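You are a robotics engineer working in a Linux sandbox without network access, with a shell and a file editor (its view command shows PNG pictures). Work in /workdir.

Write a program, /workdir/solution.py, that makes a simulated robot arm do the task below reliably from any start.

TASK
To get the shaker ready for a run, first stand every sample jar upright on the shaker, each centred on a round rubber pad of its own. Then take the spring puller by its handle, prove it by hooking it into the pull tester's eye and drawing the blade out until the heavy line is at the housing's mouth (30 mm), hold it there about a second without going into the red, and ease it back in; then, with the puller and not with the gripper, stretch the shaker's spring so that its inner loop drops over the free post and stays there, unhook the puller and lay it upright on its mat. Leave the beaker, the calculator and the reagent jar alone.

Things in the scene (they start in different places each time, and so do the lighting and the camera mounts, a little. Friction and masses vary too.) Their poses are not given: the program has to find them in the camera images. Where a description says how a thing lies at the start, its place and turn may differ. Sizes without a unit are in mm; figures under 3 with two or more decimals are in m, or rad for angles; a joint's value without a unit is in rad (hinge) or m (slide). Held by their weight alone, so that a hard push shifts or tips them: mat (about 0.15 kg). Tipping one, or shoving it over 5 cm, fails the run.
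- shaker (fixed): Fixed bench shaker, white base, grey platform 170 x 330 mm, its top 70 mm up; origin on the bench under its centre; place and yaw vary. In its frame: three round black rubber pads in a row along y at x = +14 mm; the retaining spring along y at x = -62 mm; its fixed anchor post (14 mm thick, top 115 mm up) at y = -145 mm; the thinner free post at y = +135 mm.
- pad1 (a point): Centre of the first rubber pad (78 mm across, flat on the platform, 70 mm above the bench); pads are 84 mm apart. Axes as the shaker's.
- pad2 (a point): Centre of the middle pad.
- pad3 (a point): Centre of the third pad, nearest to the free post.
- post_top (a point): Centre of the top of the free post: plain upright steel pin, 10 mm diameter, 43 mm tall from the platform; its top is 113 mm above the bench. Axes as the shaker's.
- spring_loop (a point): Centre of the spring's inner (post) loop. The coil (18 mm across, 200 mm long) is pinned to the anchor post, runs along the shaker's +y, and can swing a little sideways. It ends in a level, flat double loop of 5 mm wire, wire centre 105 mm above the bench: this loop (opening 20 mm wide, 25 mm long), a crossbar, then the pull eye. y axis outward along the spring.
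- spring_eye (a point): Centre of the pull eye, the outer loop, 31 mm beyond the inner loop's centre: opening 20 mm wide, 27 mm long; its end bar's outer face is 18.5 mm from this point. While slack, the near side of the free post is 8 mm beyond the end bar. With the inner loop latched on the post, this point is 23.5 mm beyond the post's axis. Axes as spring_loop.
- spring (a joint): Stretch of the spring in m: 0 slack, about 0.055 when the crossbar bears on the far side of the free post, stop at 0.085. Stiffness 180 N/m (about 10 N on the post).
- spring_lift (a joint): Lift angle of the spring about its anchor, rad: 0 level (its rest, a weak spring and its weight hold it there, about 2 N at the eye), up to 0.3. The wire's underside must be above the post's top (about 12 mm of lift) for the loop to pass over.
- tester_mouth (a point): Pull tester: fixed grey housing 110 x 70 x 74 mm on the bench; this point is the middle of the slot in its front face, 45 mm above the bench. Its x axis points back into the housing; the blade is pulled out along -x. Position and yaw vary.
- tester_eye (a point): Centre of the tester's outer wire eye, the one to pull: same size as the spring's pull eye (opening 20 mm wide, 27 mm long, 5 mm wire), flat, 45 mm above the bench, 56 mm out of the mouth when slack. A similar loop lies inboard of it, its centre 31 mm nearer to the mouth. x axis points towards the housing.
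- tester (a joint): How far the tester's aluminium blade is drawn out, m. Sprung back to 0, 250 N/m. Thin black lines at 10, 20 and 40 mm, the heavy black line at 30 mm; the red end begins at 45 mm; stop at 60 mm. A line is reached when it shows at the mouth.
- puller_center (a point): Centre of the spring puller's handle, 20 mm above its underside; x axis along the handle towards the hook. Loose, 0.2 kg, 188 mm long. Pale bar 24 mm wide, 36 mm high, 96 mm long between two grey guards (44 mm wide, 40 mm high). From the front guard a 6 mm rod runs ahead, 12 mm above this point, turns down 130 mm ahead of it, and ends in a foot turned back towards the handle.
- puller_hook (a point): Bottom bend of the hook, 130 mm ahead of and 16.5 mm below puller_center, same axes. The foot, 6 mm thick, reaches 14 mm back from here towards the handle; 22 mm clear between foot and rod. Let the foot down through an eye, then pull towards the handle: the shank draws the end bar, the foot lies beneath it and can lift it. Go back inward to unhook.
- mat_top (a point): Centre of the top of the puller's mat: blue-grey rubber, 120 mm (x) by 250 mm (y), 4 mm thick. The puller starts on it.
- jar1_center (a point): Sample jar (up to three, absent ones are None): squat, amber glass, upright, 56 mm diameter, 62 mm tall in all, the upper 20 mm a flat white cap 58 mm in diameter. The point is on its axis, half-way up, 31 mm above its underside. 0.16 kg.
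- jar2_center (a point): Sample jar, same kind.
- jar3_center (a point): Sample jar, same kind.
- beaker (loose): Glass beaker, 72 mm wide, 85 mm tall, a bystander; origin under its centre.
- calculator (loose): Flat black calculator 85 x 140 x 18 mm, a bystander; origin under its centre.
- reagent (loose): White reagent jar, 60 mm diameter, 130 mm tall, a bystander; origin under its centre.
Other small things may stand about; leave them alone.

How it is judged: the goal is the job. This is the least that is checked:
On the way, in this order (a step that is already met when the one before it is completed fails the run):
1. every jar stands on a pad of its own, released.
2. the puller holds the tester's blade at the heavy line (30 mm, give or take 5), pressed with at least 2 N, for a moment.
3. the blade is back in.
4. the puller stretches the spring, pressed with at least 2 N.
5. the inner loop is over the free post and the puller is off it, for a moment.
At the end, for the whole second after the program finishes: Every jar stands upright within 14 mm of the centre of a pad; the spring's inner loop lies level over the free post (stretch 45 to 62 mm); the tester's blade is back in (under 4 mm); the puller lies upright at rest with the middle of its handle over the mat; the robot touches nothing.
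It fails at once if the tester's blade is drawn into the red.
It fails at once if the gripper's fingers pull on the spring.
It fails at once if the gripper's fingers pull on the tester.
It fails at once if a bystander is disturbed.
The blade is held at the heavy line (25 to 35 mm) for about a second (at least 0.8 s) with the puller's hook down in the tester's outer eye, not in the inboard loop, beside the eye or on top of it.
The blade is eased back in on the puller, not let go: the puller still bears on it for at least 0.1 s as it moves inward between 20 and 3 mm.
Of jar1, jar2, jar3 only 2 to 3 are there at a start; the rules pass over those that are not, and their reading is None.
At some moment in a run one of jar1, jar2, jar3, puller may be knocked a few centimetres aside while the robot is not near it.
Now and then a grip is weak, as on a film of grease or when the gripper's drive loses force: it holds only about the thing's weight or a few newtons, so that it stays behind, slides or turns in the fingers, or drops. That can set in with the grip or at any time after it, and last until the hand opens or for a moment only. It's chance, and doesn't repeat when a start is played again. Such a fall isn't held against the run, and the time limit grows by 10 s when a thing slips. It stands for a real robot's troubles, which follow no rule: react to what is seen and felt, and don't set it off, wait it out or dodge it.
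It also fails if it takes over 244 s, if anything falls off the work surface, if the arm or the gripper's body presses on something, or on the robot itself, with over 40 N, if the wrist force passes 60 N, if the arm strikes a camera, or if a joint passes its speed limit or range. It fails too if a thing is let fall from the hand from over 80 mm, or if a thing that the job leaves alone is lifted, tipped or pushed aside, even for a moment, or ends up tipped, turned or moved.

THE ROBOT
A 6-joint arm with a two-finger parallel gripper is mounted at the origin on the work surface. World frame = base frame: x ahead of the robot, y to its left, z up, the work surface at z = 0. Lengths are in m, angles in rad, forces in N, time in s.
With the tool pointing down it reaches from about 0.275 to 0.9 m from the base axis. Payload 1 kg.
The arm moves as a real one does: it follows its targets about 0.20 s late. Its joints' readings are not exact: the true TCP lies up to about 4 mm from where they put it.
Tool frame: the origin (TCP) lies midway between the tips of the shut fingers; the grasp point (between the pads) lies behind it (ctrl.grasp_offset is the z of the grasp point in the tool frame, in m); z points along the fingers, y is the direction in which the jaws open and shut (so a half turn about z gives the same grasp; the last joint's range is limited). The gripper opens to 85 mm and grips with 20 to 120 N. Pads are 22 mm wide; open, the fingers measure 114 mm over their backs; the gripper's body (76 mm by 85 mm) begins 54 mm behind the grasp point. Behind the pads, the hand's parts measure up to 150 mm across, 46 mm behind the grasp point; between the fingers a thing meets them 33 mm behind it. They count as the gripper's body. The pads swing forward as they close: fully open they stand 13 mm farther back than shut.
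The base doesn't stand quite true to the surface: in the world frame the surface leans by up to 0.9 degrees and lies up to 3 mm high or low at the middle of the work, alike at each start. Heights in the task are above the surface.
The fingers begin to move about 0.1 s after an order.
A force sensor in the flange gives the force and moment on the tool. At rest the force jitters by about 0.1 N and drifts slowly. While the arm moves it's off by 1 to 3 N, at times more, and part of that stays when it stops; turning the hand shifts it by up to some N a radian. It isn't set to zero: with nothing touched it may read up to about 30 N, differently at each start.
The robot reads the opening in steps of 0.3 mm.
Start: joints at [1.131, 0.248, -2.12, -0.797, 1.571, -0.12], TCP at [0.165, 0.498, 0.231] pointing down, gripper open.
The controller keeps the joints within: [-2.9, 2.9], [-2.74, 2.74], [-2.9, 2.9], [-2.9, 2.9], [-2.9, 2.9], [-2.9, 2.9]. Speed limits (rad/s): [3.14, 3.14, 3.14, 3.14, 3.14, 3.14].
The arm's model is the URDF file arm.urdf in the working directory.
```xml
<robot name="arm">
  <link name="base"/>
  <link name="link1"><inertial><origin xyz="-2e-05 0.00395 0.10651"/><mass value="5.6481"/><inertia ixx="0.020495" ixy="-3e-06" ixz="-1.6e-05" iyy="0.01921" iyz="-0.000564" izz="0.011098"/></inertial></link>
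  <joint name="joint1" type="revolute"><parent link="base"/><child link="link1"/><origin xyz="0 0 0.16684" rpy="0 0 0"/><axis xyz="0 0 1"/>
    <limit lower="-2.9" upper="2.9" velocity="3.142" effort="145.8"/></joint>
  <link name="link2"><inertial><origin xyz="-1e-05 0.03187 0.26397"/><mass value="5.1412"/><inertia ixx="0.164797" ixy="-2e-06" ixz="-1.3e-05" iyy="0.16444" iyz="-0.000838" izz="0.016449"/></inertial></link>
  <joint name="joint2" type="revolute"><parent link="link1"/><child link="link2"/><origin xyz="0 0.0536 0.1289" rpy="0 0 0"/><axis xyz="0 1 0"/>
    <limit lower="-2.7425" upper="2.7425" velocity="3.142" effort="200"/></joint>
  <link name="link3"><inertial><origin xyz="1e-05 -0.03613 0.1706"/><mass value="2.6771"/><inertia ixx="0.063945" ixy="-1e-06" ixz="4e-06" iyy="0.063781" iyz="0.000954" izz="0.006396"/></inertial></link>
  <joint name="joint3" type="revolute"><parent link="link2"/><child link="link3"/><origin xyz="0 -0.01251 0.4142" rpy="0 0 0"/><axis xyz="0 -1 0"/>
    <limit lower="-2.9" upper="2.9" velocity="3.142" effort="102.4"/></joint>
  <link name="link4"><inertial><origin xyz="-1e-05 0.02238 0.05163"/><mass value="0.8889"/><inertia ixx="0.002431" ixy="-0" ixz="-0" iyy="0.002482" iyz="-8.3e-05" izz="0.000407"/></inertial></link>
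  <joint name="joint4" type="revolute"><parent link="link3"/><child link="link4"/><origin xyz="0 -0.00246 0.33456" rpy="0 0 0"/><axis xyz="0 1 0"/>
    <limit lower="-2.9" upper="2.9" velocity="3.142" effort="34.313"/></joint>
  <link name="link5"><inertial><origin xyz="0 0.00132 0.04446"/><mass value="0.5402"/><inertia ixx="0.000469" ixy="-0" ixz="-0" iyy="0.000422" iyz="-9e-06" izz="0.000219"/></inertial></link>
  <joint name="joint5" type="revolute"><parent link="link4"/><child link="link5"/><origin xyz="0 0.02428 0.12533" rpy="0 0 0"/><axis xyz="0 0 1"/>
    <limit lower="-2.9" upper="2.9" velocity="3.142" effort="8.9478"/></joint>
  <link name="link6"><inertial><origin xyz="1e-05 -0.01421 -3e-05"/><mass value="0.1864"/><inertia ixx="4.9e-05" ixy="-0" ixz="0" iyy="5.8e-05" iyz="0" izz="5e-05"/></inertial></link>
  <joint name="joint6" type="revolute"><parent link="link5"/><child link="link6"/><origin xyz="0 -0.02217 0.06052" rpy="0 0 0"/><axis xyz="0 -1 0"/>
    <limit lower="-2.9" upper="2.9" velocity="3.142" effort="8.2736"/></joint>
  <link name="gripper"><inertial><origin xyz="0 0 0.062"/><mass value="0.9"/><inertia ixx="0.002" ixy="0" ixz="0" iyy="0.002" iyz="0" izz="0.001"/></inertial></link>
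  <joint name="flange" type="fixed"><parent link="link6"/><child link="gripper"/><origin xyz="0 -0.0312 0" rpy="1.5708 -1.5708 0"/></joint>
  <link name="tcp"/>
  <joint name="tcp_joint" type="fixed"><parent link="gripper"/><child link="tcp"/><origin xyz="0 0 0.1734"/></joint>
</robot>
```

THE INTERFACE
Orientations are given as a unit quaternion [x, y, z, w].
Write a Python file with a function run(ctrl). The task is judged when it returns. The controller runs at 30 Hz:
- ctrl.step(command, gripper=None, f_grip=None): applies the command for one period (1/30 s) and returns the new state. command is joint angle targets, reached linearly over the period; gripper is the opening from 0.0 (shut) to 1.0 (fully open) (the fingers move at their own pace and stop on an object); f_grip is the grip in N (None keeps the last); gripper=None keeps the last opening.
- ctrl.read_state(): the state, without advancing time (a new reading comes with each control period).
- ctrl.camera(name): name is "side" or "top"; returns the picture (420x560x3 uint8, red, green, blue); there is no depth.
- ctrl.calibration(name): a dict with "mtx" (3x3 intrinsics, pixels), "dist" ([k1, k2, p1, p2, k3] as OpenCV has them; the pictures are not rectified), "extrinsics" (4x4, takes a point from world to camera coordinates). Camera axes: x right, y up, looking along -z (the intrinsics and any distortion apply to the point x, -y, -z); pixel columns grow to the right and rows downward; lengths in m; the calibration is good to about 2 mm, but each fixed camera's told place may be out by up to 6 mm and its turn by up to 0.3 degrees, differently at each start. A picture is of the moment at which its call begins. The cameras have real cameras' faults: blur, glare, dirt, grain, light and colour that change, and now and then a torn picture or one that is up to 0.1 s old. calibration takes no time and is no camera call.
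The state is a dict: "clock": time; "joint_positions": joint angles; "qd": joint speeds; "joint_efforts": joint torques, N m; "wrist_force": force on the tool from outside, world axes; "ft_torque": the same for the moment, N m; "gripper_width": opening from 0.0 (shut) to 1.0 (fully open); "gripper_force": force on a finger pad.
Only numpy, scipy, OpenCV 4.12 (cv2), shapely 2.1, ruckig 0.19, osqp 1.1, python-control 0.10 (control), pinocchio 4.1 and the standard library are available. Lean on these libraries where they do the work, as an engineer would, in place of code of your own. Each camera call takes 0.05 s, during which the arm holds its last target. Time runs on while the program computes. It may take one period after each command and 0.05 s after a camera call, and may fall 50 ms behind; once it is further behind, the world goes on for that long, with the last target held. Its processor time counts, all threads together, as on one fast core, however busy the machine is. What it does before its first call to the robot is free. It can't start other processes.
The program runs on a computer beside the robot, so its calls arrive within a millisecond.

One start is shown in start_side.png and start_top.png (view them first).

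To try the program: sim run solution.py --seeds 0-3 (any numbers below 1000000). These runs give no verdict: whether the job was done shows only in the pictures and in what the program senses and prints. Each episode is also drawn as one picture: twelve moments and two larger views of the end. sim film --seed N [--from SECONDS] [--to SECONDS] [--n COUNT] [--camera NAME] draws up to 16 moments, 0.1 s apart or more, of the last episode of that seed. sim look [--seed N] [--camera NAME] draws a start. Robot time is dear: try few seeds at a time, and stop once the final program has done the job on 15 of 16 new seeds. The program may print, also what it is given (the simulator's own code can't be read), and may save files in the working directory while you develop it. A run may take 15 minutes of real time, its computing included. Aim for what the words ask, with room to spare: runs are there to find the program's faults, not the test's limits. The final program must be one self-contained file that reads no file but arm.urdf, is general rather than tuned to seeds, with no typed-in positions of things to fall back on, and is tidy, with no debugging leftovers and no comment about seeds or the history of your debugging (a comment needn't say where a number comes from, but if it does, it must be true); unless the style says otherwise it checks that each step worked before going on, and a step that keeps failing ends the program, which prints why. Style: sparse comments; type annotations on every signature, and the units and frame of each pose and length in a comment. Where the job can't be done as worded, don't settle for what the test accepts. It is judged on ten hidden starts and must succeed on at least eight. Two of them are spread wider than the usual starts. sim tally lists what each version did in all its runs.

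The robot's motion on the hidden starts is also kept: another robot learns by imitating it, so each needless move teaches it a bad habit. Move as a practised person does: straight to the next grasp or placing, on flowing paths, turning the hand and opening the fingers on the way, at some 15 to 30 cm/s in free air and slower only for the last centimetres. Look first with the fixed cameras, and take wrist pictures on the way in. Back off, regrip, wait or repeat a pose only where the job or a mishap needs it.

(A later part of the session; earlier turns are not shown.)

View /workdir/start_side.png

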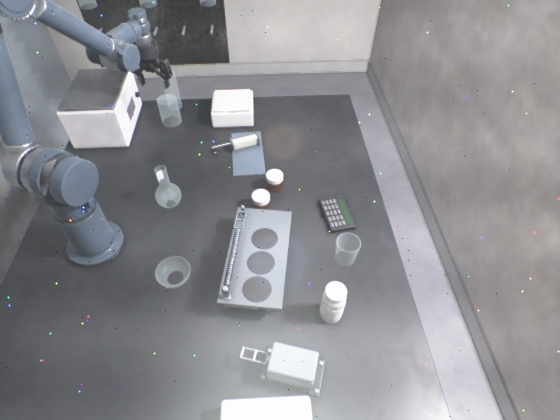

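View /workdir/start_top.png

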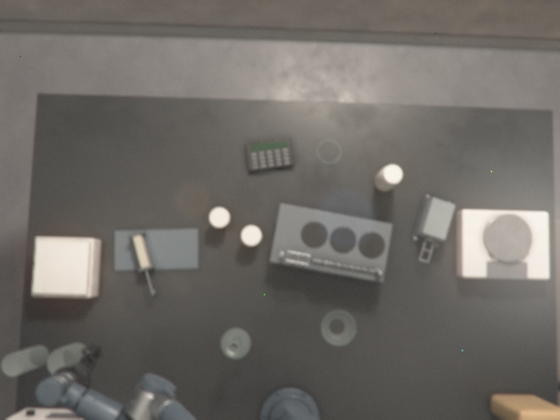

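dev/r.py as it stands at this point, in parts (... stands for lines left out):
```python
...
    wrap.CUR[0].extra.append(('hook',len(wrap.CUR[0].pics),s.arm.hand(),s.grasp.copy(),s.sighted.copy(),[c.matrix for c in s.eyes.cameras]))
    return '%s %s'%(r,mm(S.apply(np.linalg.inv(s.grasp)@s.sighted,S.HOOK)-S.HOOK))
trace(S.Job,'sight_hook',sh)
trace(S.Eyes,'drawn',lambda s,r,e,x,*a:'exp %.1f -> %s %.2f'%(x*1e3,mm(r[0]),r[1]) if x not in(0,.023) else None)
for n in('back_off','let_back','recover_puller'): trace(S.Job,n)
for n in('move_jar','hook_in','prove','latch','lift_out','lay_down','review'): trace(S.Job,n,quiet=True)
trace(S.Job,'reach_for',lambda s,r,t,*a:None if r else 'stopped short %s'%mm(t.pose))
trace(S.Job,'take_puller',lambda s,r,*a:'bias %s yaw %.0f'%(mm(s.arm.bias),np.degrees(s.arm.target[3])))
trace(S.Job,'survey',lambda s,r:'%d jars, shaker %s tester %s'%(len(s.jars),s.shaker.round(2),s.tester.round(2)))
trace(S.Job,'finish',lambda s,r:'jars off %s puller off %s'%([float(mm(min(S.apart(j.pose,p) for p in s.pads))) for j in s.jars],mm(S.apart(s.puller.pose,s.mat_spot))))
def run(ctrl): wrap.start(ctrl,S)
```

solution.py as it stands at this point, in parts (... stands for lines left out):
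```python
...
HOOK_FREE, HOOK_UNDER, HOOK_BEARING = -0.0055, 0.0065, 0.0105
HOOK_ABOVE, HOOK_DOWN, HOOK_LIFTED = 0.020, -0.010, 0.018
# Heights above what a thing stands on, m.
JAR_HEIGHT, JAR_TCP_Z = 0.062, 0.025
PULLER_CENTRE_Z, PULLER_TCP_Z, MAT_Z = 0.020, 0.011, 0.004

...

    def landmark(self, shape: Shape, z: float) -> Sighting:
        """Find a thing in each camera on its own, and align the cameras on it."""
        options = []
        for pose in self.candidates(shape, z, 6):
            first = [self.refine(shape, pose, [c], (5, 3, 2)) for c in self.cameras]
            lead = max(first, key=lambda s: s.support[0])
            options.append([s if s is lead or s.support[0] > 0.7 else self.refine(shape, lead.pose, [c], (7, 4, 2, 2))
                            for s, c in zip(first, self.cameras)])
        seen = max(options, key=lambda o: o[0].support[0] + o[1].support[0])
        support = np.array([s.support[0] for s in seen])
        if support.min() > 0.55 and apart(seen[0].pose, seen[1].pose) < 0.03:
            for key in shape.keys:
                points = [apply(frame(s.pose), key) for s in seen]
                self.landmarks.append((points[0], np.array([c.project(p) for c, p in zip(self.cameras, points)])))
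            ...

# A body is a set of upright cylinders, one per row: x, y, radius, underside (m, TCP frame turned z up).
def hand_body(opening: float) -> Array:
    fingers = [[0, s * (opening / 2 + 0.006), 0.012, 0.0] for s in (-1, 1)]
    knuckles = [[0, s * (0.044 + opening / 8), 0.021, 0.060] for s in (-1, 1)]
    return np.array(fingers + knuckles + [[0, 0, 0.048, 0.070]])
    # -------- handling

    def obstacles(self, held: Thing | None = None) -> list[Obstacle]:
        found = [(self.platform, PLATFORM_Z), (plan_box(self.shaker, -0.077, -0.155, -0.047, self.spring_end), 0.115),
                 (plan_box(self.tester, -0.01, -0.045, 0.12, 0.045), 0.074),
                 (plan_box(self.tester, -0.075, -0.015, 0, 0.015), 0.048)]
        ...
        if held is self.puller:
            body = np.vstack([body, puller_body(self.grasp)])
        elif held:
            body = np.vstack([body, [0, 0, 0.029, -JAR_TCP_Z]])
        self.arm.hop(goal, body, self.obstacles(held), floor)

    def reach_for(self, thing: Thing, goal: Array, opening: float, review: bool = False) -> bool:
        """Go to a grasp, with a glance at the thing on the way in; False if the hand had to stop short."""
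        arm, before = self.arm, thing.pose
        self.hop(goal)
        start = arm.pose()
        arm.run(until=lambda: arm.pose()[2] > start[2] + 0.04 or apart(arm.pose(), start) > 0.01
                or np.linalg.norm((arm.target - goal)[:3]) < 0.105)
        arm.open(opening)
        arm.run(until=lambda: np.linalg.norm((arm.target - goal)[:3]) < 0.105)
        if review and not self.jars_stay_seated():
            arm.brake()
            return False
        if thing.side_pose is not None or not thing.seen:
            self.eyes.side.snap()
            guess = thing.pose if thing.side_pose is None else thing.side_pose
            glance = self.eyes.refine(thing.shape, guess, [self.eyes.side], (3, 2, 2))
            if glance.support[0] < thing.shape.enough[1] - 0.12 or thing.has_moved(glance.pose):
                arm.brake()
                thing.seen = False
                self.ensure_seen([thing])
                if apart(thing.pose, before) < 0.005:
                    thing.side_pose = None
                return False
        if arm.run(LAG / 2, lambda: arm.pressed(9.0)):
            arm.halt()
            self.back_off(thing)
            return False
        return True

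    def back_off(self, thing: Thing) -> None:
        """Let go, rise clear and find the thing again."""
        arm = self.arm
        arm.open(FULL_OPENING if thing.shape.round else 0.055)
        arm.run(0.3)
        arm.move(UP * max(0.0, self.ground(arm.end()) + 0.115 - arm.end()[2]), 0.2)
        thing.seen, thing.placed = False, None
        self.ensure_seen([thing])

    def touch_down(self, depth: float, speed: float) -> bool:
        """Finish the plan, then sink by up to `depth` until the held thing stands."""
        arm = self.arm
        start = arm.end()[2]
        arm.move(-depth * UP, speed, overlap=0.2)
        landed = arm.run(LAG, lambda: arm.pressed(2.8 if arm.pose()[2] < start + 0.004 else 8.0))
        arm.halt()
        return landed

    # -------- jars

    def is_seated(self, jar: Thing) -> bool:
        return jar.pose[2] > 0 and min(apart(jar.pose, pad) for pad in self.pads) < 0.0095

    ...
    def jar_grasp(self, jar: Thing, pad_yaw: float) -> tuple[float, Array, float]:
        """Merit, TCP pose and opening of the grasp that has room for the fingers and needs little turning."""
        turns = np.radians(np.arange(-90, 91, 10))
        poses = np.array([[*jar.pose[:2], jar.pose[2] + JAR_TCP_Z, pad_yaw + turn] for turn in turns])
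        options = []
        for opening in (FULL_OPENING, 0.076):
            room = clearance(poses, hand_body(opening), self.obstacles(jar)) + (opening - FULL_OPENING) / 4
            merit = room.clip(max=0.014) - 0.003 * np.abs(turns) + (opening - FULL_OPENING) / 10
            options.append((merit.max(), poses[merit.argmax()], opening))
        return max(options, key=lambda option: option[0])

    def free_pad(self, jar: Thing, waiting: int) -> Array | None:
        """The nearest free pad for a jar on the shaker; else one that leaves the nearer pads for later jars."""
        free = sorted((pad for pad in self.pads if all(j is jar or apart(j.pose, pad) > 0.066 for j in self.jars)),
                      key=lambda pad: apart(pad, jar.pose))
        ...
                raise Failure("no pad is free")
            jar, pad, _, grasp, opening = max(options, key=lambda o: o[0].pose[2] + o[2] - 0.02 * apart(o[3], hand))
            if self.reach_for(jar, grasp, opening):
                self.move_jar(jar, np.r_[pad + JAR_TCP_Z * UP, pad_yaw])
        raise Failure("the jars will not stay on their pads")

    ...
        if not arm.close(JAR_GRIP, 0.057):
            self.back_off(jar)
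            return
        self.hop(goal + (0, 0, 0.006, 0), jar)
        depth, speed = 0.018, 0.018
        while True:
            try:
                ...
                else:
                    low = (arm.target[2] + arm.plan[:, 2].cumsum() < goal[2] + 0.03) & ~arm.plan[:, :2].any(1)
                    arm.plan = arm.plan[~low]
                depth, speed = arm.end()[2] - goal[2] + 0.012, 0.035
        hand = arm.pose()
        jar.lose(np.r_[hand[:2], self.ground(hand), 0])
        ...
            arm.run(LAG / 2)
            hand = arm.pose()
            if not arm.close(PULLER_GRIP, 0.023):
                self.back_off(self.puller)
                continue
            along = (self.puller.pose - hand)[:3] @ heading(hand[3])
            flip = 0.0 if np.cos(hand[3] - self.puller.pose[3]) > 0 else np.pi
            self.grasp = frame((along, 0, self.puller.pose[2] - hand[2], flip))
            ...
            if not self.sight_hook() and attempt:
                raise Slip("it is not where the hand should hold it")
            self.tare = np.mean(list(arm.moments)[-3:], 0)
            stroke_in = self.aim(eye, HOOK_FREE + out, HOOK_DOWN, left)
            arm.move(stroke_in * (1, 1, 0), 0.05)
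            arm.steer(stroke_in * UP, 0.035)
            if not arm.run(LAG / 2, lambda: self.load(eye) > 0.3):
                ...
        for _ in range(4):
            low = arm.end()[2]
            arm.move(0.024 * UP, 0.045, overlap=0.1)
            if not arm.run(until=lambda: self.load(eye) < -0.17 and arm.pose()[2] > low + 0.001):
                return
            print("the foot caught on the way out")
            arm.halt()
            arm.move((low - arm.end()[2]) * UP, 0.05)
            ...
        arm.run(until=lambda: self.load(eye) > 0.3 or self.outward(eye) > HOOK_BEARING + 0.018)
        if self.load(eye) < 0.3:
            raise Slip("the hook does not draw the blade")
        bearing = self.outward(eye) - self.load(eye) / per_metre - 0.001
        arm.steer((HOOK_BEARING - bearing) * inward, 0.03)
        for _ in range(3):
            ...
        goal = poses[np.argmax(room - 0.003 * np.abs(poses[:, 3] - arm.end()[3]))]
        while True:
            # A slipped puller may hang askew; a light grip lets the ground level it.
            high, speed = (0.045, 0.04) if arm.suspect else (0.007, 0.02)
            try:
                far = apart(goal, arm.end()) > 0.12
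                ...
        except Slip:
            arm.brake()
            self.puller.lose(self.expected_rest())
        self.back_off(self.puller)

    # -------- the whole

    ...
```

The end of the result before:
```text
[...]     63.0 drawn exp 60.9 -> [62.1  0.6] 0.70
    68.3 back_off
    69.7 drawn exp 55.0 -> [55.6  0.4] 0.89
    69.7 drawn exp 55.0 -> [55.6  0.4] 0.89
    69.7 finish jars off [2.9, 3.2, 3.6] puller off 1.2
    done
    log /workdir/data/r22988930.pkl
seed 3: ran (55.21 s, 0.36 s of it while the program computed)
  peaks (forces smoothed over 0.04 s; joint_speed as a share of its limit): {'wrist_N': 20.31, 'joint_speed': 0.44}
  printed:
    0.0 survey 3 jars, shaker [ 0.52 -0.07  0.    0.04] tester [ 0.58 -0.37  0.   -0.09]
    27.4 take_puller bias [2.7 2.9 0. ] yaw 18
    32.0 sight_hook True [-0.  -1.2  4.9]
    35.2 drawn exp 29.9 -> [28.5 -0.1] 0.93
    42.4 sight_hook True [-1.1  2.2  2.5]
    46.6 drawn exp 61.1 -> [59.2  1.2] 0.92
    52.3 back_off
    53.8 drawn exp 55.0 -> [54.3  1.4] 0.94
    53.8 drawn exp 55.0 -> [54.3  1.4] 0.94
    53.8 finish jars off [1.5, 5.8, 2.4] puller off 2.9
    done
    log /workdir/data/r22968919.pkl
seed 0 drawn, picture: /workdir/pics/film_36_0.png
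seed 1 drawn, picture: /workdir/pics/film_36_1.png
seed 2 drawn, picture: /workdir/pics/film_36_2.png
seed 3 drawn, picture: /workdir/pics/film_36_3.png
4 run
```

View /workdir/pics/film_36_0.png

View /workdir/pics/film_36_1.png

```bash
cd /workdir; python3 dev/lg.py 22991215; cp pics/z.png pics/z1.png;  python3 dev/lg.py 22987697 14 30; python3 -c "
import cv2,numpy as np
cv2.imwrite('pics/z.png',cv2.resize(np.vstack([cv2.imread('pics/z1.png'),cv2.imread('pics/z.png')]),None,fx=.85,fy=.85,interpolation=cv2.INTER_AREA))"
```

View /workdir/pics/z.png

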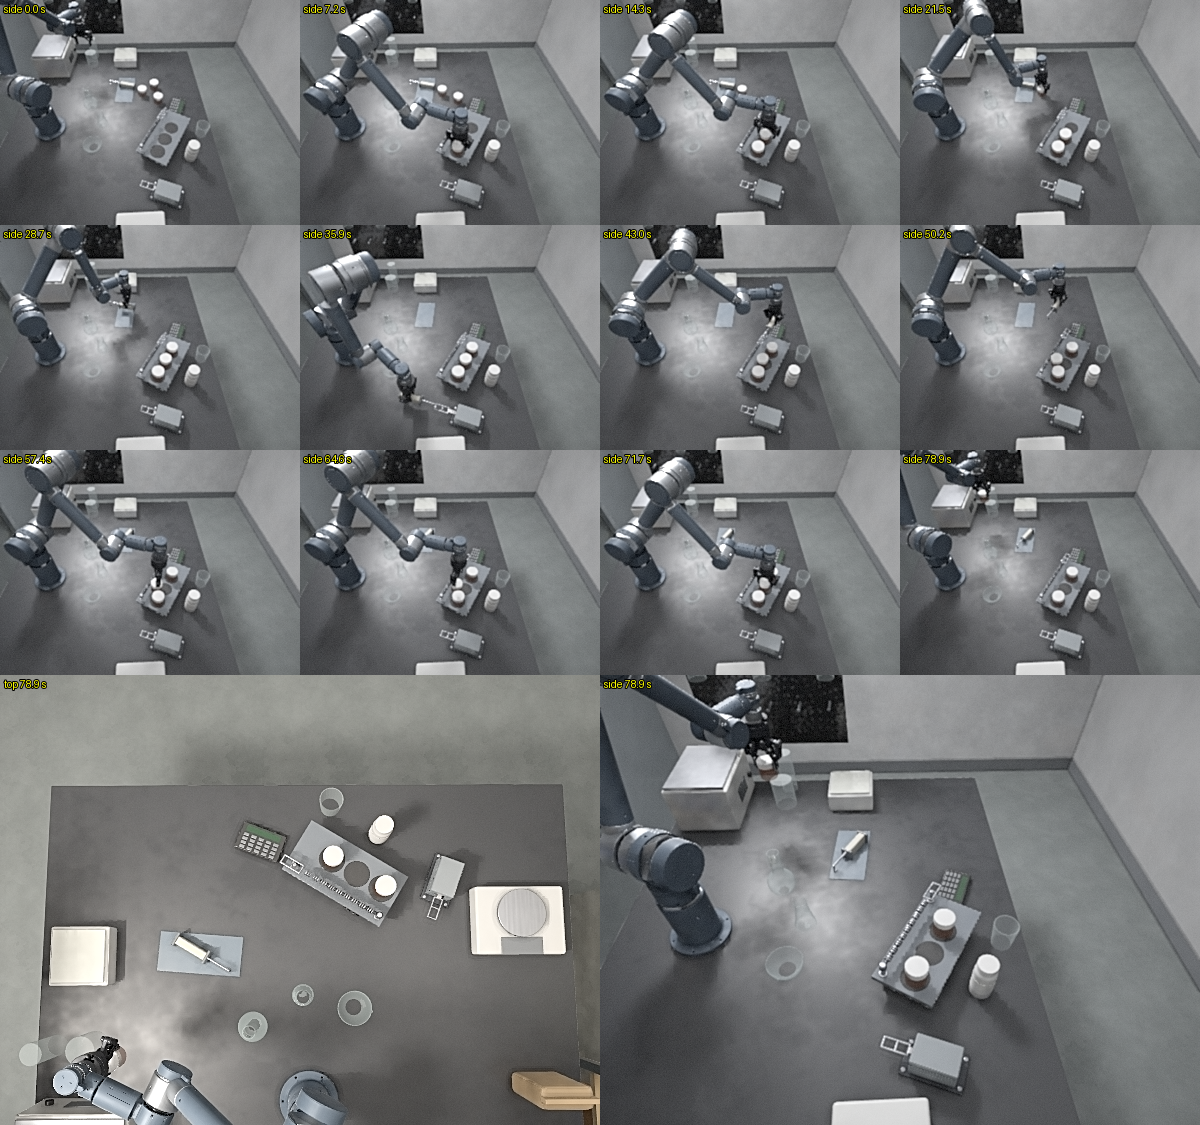

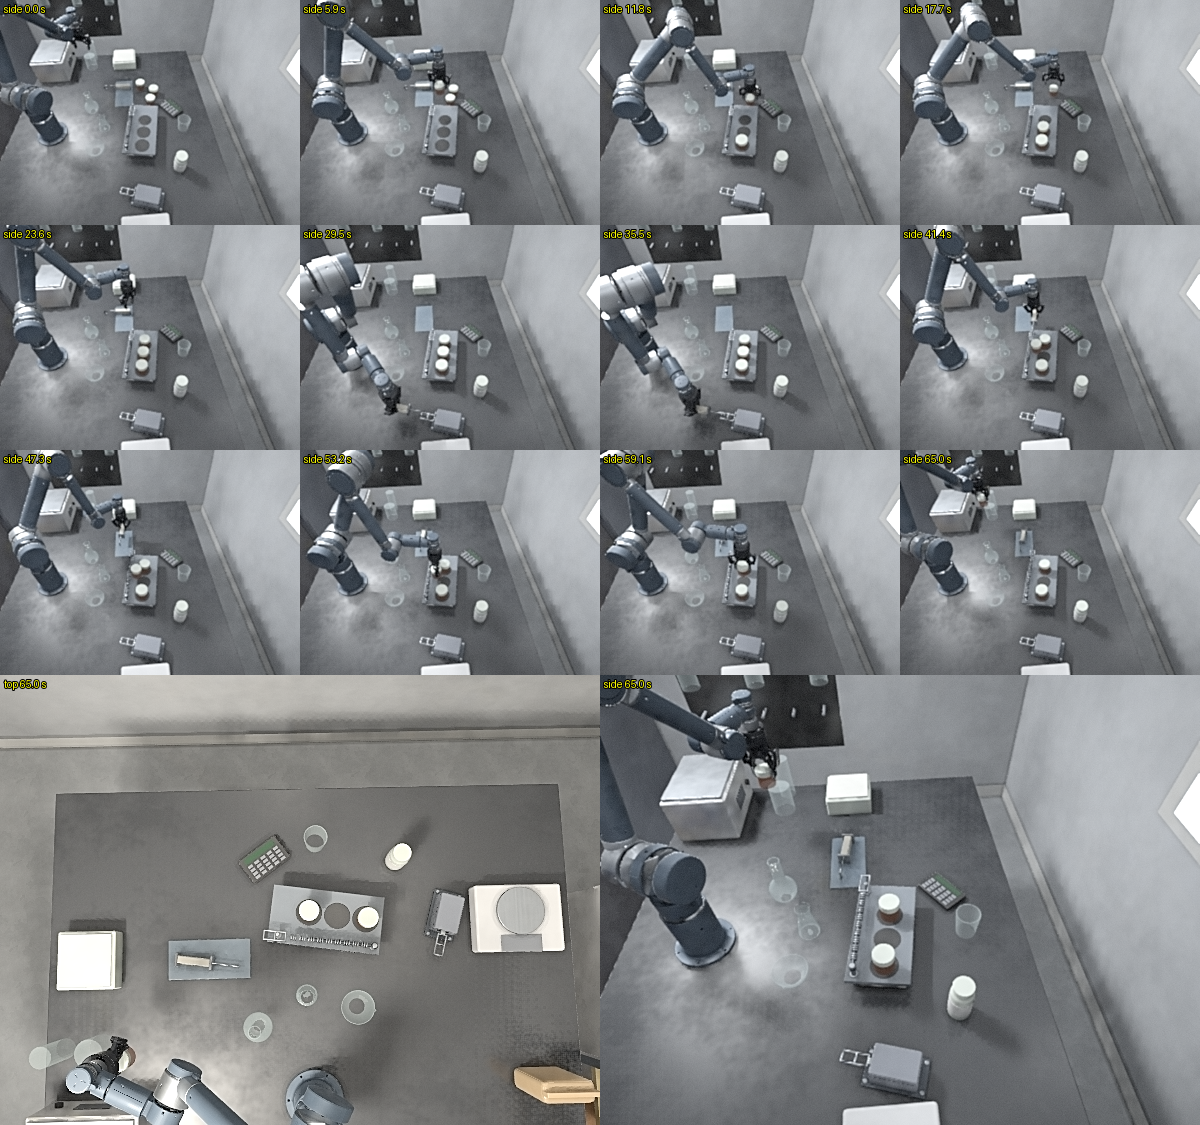

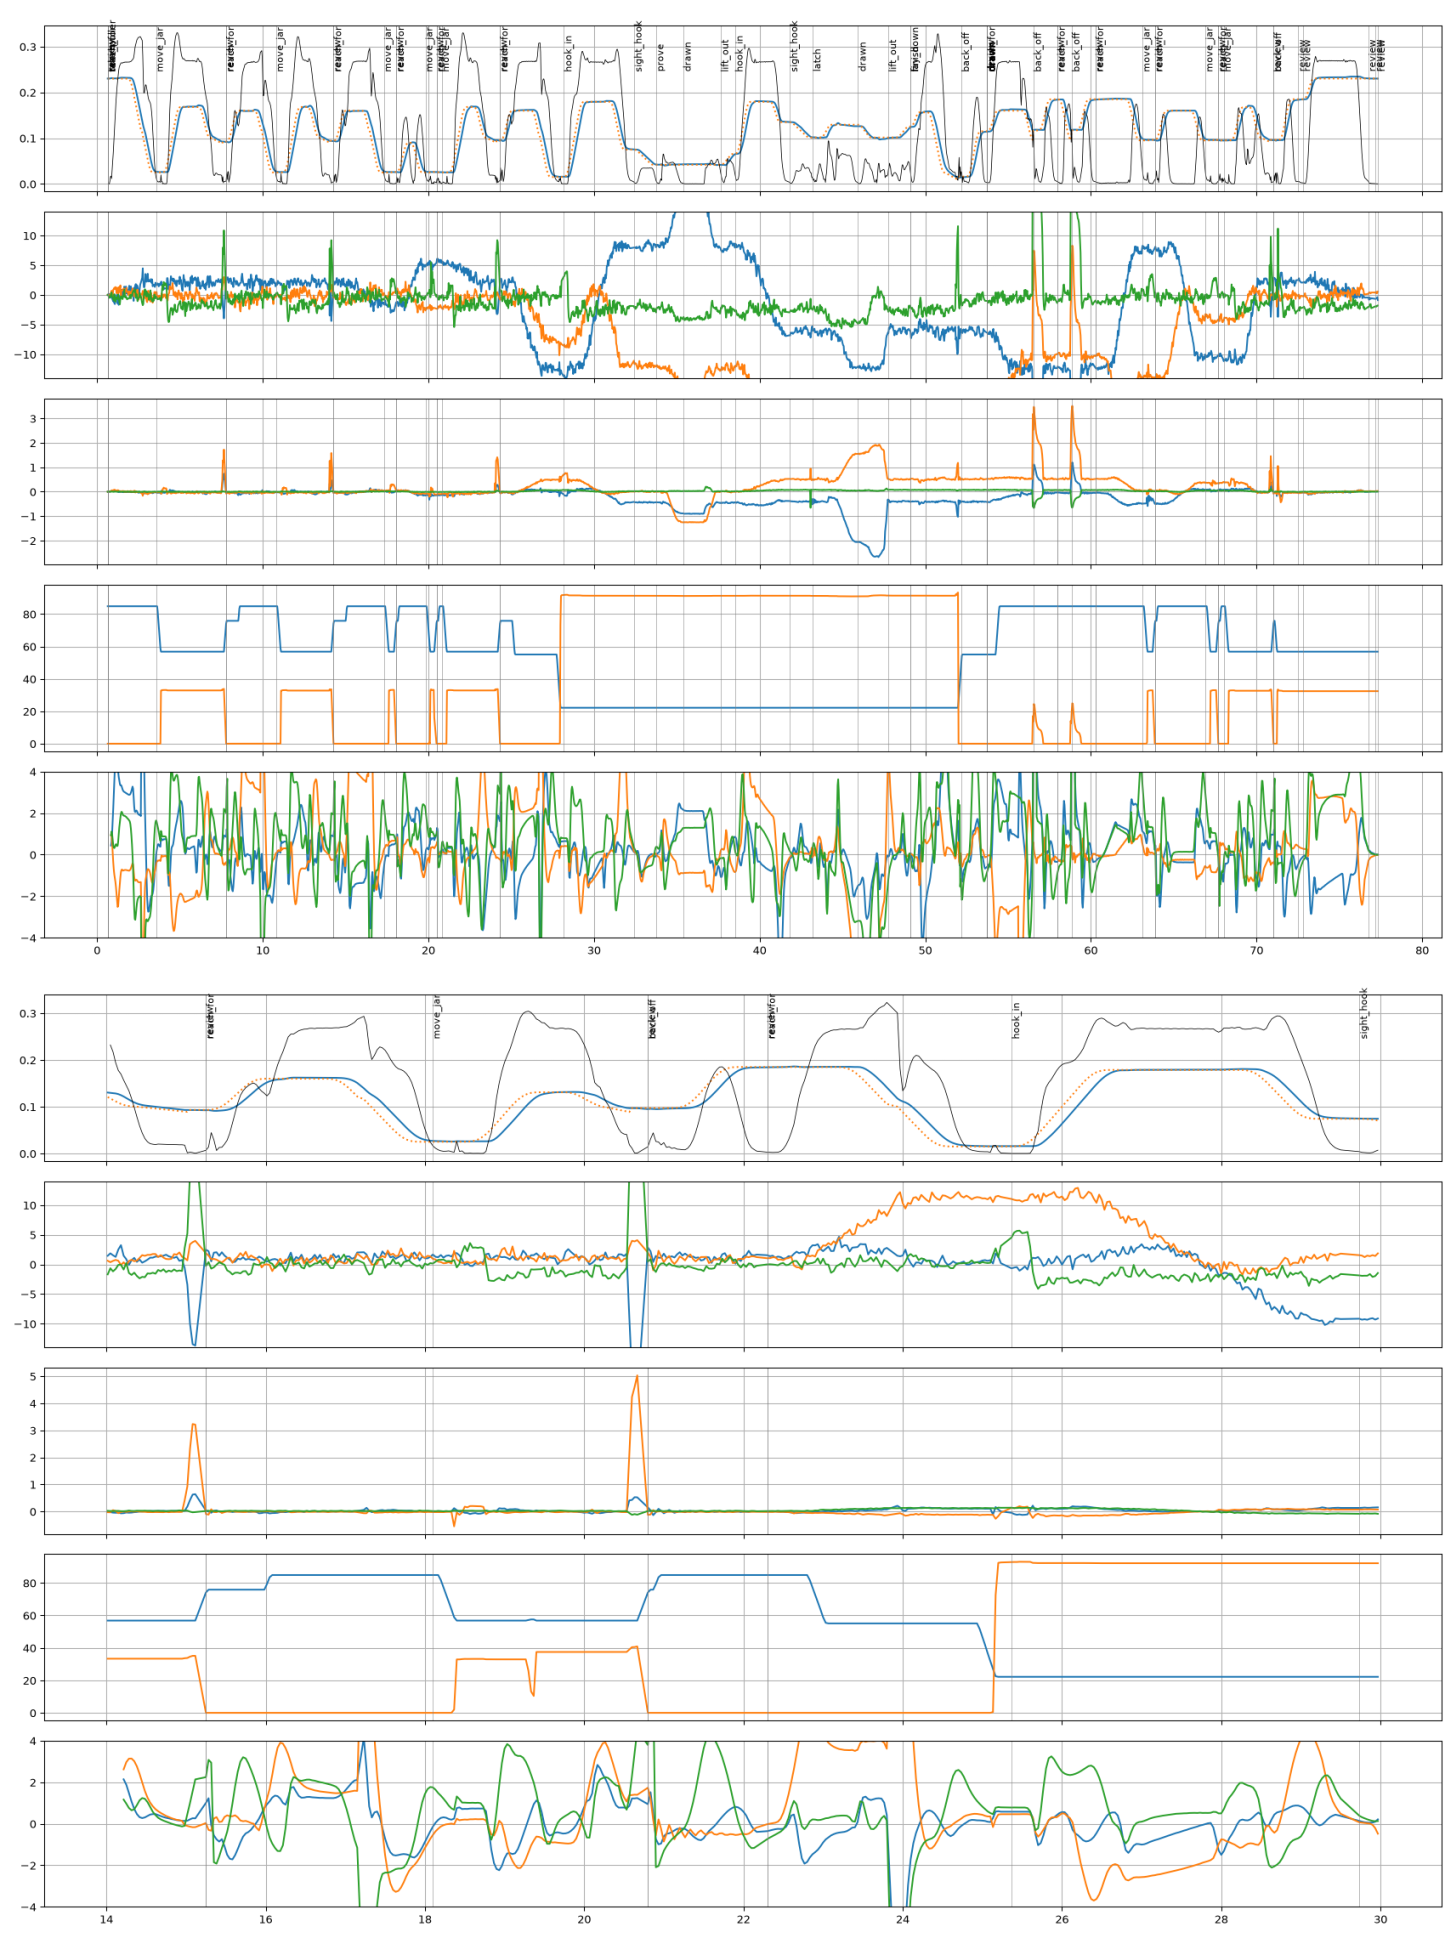

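```bash
cd /workdir; cat > dev/ed.py <<'E'
s=open('/workdir/solution.py').read()
def rep(a,b,n=1):
    global s
    assert s.count(a)==n,(a,s.count(a)); s=s.replace(a,b)
def between(a,b,new):
    global s
    assert s.count(a)==1,a
    i=s.index(a);j=s.index(b,i);s=s[:i]+new+s[j:]
def save(): open('/workdir/solution.py','w').write(s)
E
python3 - <<'E'
import sys;sys.path.insert(0,'dev');sys.dont_write_bytecode=True
from ed import *
rep("JAR_HEIGHT, JAR_TCP_Z = 0.062, 0.025","JAR_HEIGHT, JAR_TCP_Z, JAR_SHALLOW_TCP_Z = 0.062, 0.025, 0.045")
rep("fingers = [[0, s * (opening / 2 + 0.006), 0.012, 0.0] for s in (-1, 1)]","fingers = [[x, s * (opening / 2 + 0.007), 0.008, 0.004 * opening / 0.055] for s in (-1, 1) for x in (-0.005, 0.005)]")
rep("self.spring_end), 0.115),","self.spring_end), 0.114),")
rep("body = np.vstack([body, [0, 0, 0.029, -JAR_TCP_Z]])","body = np.vstack([body, [0, 0, 0.029, held.pose[2] - self.arm.end()[2]]])")
rep('''        self.hop(goal)
        start = arm.pose()
''','''        tight = clearance(goal[None], hand_body(opening), self.obstacles(thing))[0] < 0.007
        self.hop(goal + (0, 0, 0.04 * tight, 0))
        if tight:
            arm.move(-0.04 * UP, 0.03, overlap=0.2)
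        start = arm.pose()
''')
rep("if arm.run(LAG / 2, lambda: arm.pressed(9.0)):","if arm.run(LAG / 2, lambda: arm.pressed(7.0)):")
between("    def back_off(","    # -------- jars",'''    def back_off(self, thing: Thing) -> None:
        """Let go, rise clear and find the thing again."""
        self.arm.open(max(self.arm.opening, 0.072 if thing.shape.round else 0.055))
        self.arm.run(0.6, lambda: self.arm.width() > self.arm.opening - 0.003)
        self.rise()
        thing.seen, thing.placed = False, None
        self.ensure_seen([thing])

    def rise(self) -> None:
        end = self.arm.end()
        self.arm.move(UP * max(0.0, self.ground(end) + 0.125 - end[2]), 0.2)

    def touch_down(self, depth: float, speed: float) -> None:
        """Finish the plan, then sink by up to `depth` until the held thing stands."""
        arm, above = self.arm, self.arm.end()
        arm.move(-depth * UP, speed, overlap=0.2)
        arm.run(until=lambda: apart(arm.target, above) < 0.02 and np.all(arm.plan[:, 2] < 1e-6))
        arm.run(LAG, lambda: arm.pressed(2.8 if arm.pose()[2] < above[2] + 0.004 else 7.0))
        arm.halt()

''')
between("        poses = np.array([[*jar.pose[:2], jar.pose[2] + JAR_TCP_Z","    def free_pad",'''        options = []
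        for height, opening, cost in ((JAR_TCP_Z, FULL_OPENING, 0.0), (JAR_TCP_Z, 0.075, 0.003),
                                      (JAR_SHALLOW_TCP_Z, 0.075, 0.006), (JAR_SHALLOW_TCP_Z, 0.069, 0.008)):
            poses = np.array([[*jar.pose[:2], jar.pose[2] + height, pad_yaw + turn] for turn in turns])
            room = clearance(poses, hand_body(opening), self.obstacles(jar))
            merit = room.clip(max=0.014) - 0.003 * np.abs(turns) - cost
            options.append((merit.max(), poses[merit.argmax()], opening))
        return max(options, key=lambda option: option[0])

''')
rep("np.r_[pad + JAR_TCP_Z * UP, pad_yaw])","np.r_[pad + (grasp[2] - jar.pose[2]) * UP, pad_yaw])")
rep("goal + (0, 0, 0.006, 0), jar)\n        depth, speed = 0.018, 0.018","goal + (0, 0, 0.004, 0), jar)\n        depth, speed = 0.014, 0.012")
rep("goal[2] + 0.012, 0.035","goal[2] + 0.010, 0.022")
rep("(0.045, 0.04) if arm.suspect else (0.007, 0.02)","(0.040, 0.025) if arm.suspect else (0.005, 0.014)")
rep("self.load(eye) / per_metre - 0.001","self.load(eye) / per_metre")
rep('''            if not arm.run(until=lambda: self.load(eye) < -0.17 and arm.pose()[2] > low + 0.001):
                return
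''','''            arm.run(until=lambda: arm.pose()[2] > low + (0.001 if self.load(eye) < -0.17 else 0.011))
            if self.load(eye) >= -0.17:
                return
''')
rep('''            self.back_off(self.puller)
            self.ensure_seen(self.jars)
''','''            self.puller.seen = False
            self.rise()
            self.ensure_seen(self.jars + [self.puller])
''')
rep('''                    arm.brake()
                    self.puller.lose(self.expected_rest())
            for jar''','''                    arm.brake()
                    arm.open(0.055)
                    self.puller.lose(self.expected_rest())
            for jar''')
rep('''            stroke_in = self.aim(eye, HOOK_FREE + out, HOOK_DOWN, left)
''','''            # A knocked jar can have pushed the spring aside.
            (_, aside), support = self.eyes.drawn(eye, 0.0)
            left += aside if support > 0.65 and abs(aside) > 0.003 else 0.0
            stroke_in = self.aim(eye, HOOK_FREE + out, HOOK_DOWN, left)
''')
save()
E
python3 - <<'E'
s=open('/workdir/dev/r.py').read()
s=s.replace("""'exp %.1f -> %s %.2f'%(x*1e3,mm(r[0]),r[1]) if x not in(0,.023) else None)""","""'exp %.1f -> %s %.2f err %.1f'%(x*1e3,mm(r[0]),r[1],(J[0].outward(e)-r[0][0]-.0105)*1e3) if x not in(0,.023,.055) else ('aside %s %.2f'%(mm(r[0]),r[1]) if x!=.023 and r[1]>.6 and abs(r[0][1])>.0025 else None))
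J=[]""").replace("lambda s,r:'%d jars","lambda s,r:J.append(s) or '%d jars")
open('/workdir/dev/r.py','w').write(s)
E
sim run dev/r.py --seeds 0,1,4,5,6,7,8,9 | grep -v "drawn, pic"
```

```text
seed 0: ran (57.05 s, 0.4 s of it while the program computed)
  peaks (forces smoothed over 0.04 s; joint_speed as a share of its limit): {'wrist_N': 12.27, 'joint_speed': 0.43}
  printed:
    0.0 survey 3 jars, shaker [ 0.66 -0.11  0.   -0.55] tester [ 0.59 -0.39  0.   -0.37]
    24.2 take_puller bias [ 1.7 -1.   0. ] yaw 162
    28.3 sight_hook True [0.3 2.9 4.6]
    31.4 drawn exp 29.9 -> [29.5 -0.1] 0.96 err 0.7
    37.5 sight_hook True [-2.1 -1.4  4.1]
    41.8 drawn exp 60.3 -> [57.   1.2] 0.92 err 3.3
    49.1 drawn aside [54.4 -4.5] 0.79
    49.1 drawn aside [54.4 -4.5] 0.79
    55.6 drawn aside [53.9 -3.8] 0.71
    55.6 drawn aside [53.9 -3.8] 0.71
    55.6 finish jars off [0.3, 4.6, 1.8] puller off 5.3
    done
    log /workdir/data/r23126801.pkl
seed 1: ran (59.03 s, 0.37 s of it while the program computed)
  peaks (forces smoothed over 0.04 s; joint_speed as a share of its limit): {'wrist_N': 15.33, 'joint_speed': 0.42}
  printed:
    0.0 survey 3 jars, shaker [ 0.52 -0.04  0.   -0.14] tester [ 0.48 -0.39  0.   -0.28]
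    22.2 take_puller bias [-0.8  5.6  0. ] yaw 178
    puller slipped: the grip weakened
    22.4 recover_puller
    24.6 back_off
    27.6 take_puller bias [-0.8  5.8  0. ] yaw 178
    31.8 sight_hook True [ 4.6 -2.4  0.5]
    34.8 drawn exp 30.2 -> [29.7  0.1] 0.78 err 1.7
    41.0 sight_hook True [ 0.5 -0.3  0.5]
    41.0 drawn aside [ 2.5 -5.9] 0.75
    45.1 drawn exp 60.9 -> [58.5 -8.5] 0.49 err 2.4
    57.6 drawn aside [54.5 -5.7] 0.62
    57.6 drawn aside [54.5 -5.7] 0.62
    57.6 finish jars off [0.3, 1.5, 1.6] puller off 2.5
    done
    log /workdir/data/r23138139.pkl
seed 4: ran (44.77 s, 0.37 s of it while the program computed)
  peaks (forces smoothed over 0.04 s; joint_speed as a share of its limit): {'wrist_N': 12.08, 'joint_speed': 0.43}
  printed:
    0.0 survey 2 jars, shaker [ 0.58  0.04  0.   -0.15] tester [ 0.6  -0.28  0.   -0.16]
    14.6 take_puller bias [-2.4  1.3  0. ] yaw 174
    puller slipped: the grip weakened
    14.8 recover_puller
    16.9 back_off
    19.9 take_puller bias [-2.5  0.7  0. ] yaw 174
    23.7 sight_hook True [ 2.  -1.6  0.7]
    26.7 drawn exp 29.8 -> [28.4 -0.5] 0.92 err 1.3
    32.8 sight_hook True [-0.9  0.3 -0.8]
    36.9 drawn exp 60.5 -> [60.1  0.6] 0.78 err 0.3
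    43.3 finish jars off [1.7, 1.7] puller off 0.4
    done
    log /workdir/data/r23120193.pkl
seed 5: ran (50.05 s, 0.32 s of it while the program computed)
  peaks (forces smoothed over 0.04 s; joint_speed as a share of its limit): {'wrist_N': 17.07, 'joint_speed': 0.46}
  printed:
    0.0 survey 3 jars, shaker [ 0.5  -0.01  0.   -0.27] tester [ 0.45 -0.34  0.   -0.36]
    21.6 take_puller bias [-0.2  0.   0. ] yaw 191
    25.6 sight_hook True [2.5 2.  4.5]
    28.8 drawn exp 30.1 -> [29.  -0.1] 0.84 err 0.0
    35.0 sight_hook True [-0.3 -0.7  8.4]
    39.3 drawn exp 60.7 -> [62.  -1.5] 0.33 err -1.3
    48.5 finish jars off [1.3, 1.4, 2.6] puller off 2.1
    done
    log /workdir/data/r23120950.pkl
seed 6: ran (52.32 s, 0.37 s of it while the program computed)
  peaks (forces smoothed over 0.04 s; joint_speed as a share of its limit): {'wrist_N': 15.6, 'joint_speed': 0.58}
  printed:
    0.0 survey 2 jars, shaker [ 0.53 -0.05  0.   -0.2 ] tester [ 0.55 -0.36  0.   -0.23]
    16.0 take_puller bias [1.5 1.7 0. ] yaw 195
    20.5 sight_hook True [1.4 0.4 0.5]
    23.5 drawn exp 29.7 -> [28.7 -0.4] 0.93 err 0.5
    29.6 sight_hook True [-2.5 -0.7 -2.5]
    33.6 drawn exp 60.6 -> [61.  -0.3] 0.75 err -0.4
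    50.9 finish jars off [0.7, 1.1] puller off 4.8
    done
    log /workdir/data/r23182562.pkl
seed 7: ran (55.15 s, 0.33 s of it while the program computed)
  peaks (forces smoothed over 0.04 s; joint_speed as a share of its limit): {'wrist_N': 15.43, 'joint_speed': 0.44}
  printed:
    0.0 survey 3 jars, shaker [ 0.54 -0.08  0.   -0.06] tester [ 0.58 -0.41  0.    0.11]
    23.0 take_puller bias [1.7 3.  0. ] yaw 180
    27.5 sight_hook True [-4.  -2.   2.1]
    30.5 drawn exp 29.8 -> [30.2  0.1] 0.83 err -0.5
    36.8 sight_hook True [-1.2 -0.6 -1. ]
    40.9 drawn exp 60.7 -> [60.9  0.1] 0.81 err -0.2
    53.8 finish jars off [2.8, 0.4, 5.7] puller off 3.2
    done
    log /workdir/data/r23185038.pkl
seed 8: ran (53.04 s, 0.31 s of it while the program computed)
  peaks (forces smoothed over 0.04 s; joint_speed as a share of its limit): {'wrist_N': 13.42, 'joint_speed': 0.4}
  printed:
    0.0 survey 3 jars, shaker [ 0.58 -0.05  0.   -0.19] tester [ 0.56 -0.41  0.   -0.3 ]
    jar slipped: the grip weakened
    18.1 back_off
    27.3 take_puller bias [ 0.3 -3.6  0. ] yaw 145
    31.6 sight_hook True [3.  1.3 1.8]
    34.7 drawn exp 30.1 -> [29.7 -0.2] 0.89 err -5.4
    40.9 sight_hook True [-2.2  1.3  1.1]
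    45.1 drawn exp 60.3 -> [60.9  0.4] 0.72 err -0.6
    51.6 finish jars off [2.9, 2.2, 5.4] puller off 0.3
    done
    log /workdir/data/r23195878.pkl
seed 9: ran (58.15 s, 0.33 s of it while the program computed)
  peaks (forces smoothed over 0.04 s; joint_speed as a share of its limit): {'wrist_N': 13.89, 'joint_speed': 0.48}
  printed:
    0.0 survey 3 jars, shaker [ 0.5  -0.09  0.    0.12] tester [ 0.56 -0.37  0.    0.18]
    23.1 take_puller bias [4.9 5.2 0. ] yaw 187
    27.7 sight_hook True [-3.9 -1.6 -0.2]
    30.7 drawn exp 29.9 -> [29.3 -0.1] 0.87 err -1.3
    36.7 sight_hook True [-0.7 -1.6 -2.6]
    40.8 drawn exp 61.2 -> [62.   0.3] 0.31 err -0.8
    49.0 take_puller bias [2.  4.8 0. ] yaw -83
    51.5 sight_hook True [-0.8  0.9  0.9]
    puller slipped: the hook does not draw the spring
    54.9 recover_puller
    54.9 let_back
    the foot caught on the way out
    the foot caught on the way out
    the foot caught on the way out
    the foot caught on the way out
    stopped: cannot unhook the puller
    log /workdir/data/r23202405.pkl
8 run
```

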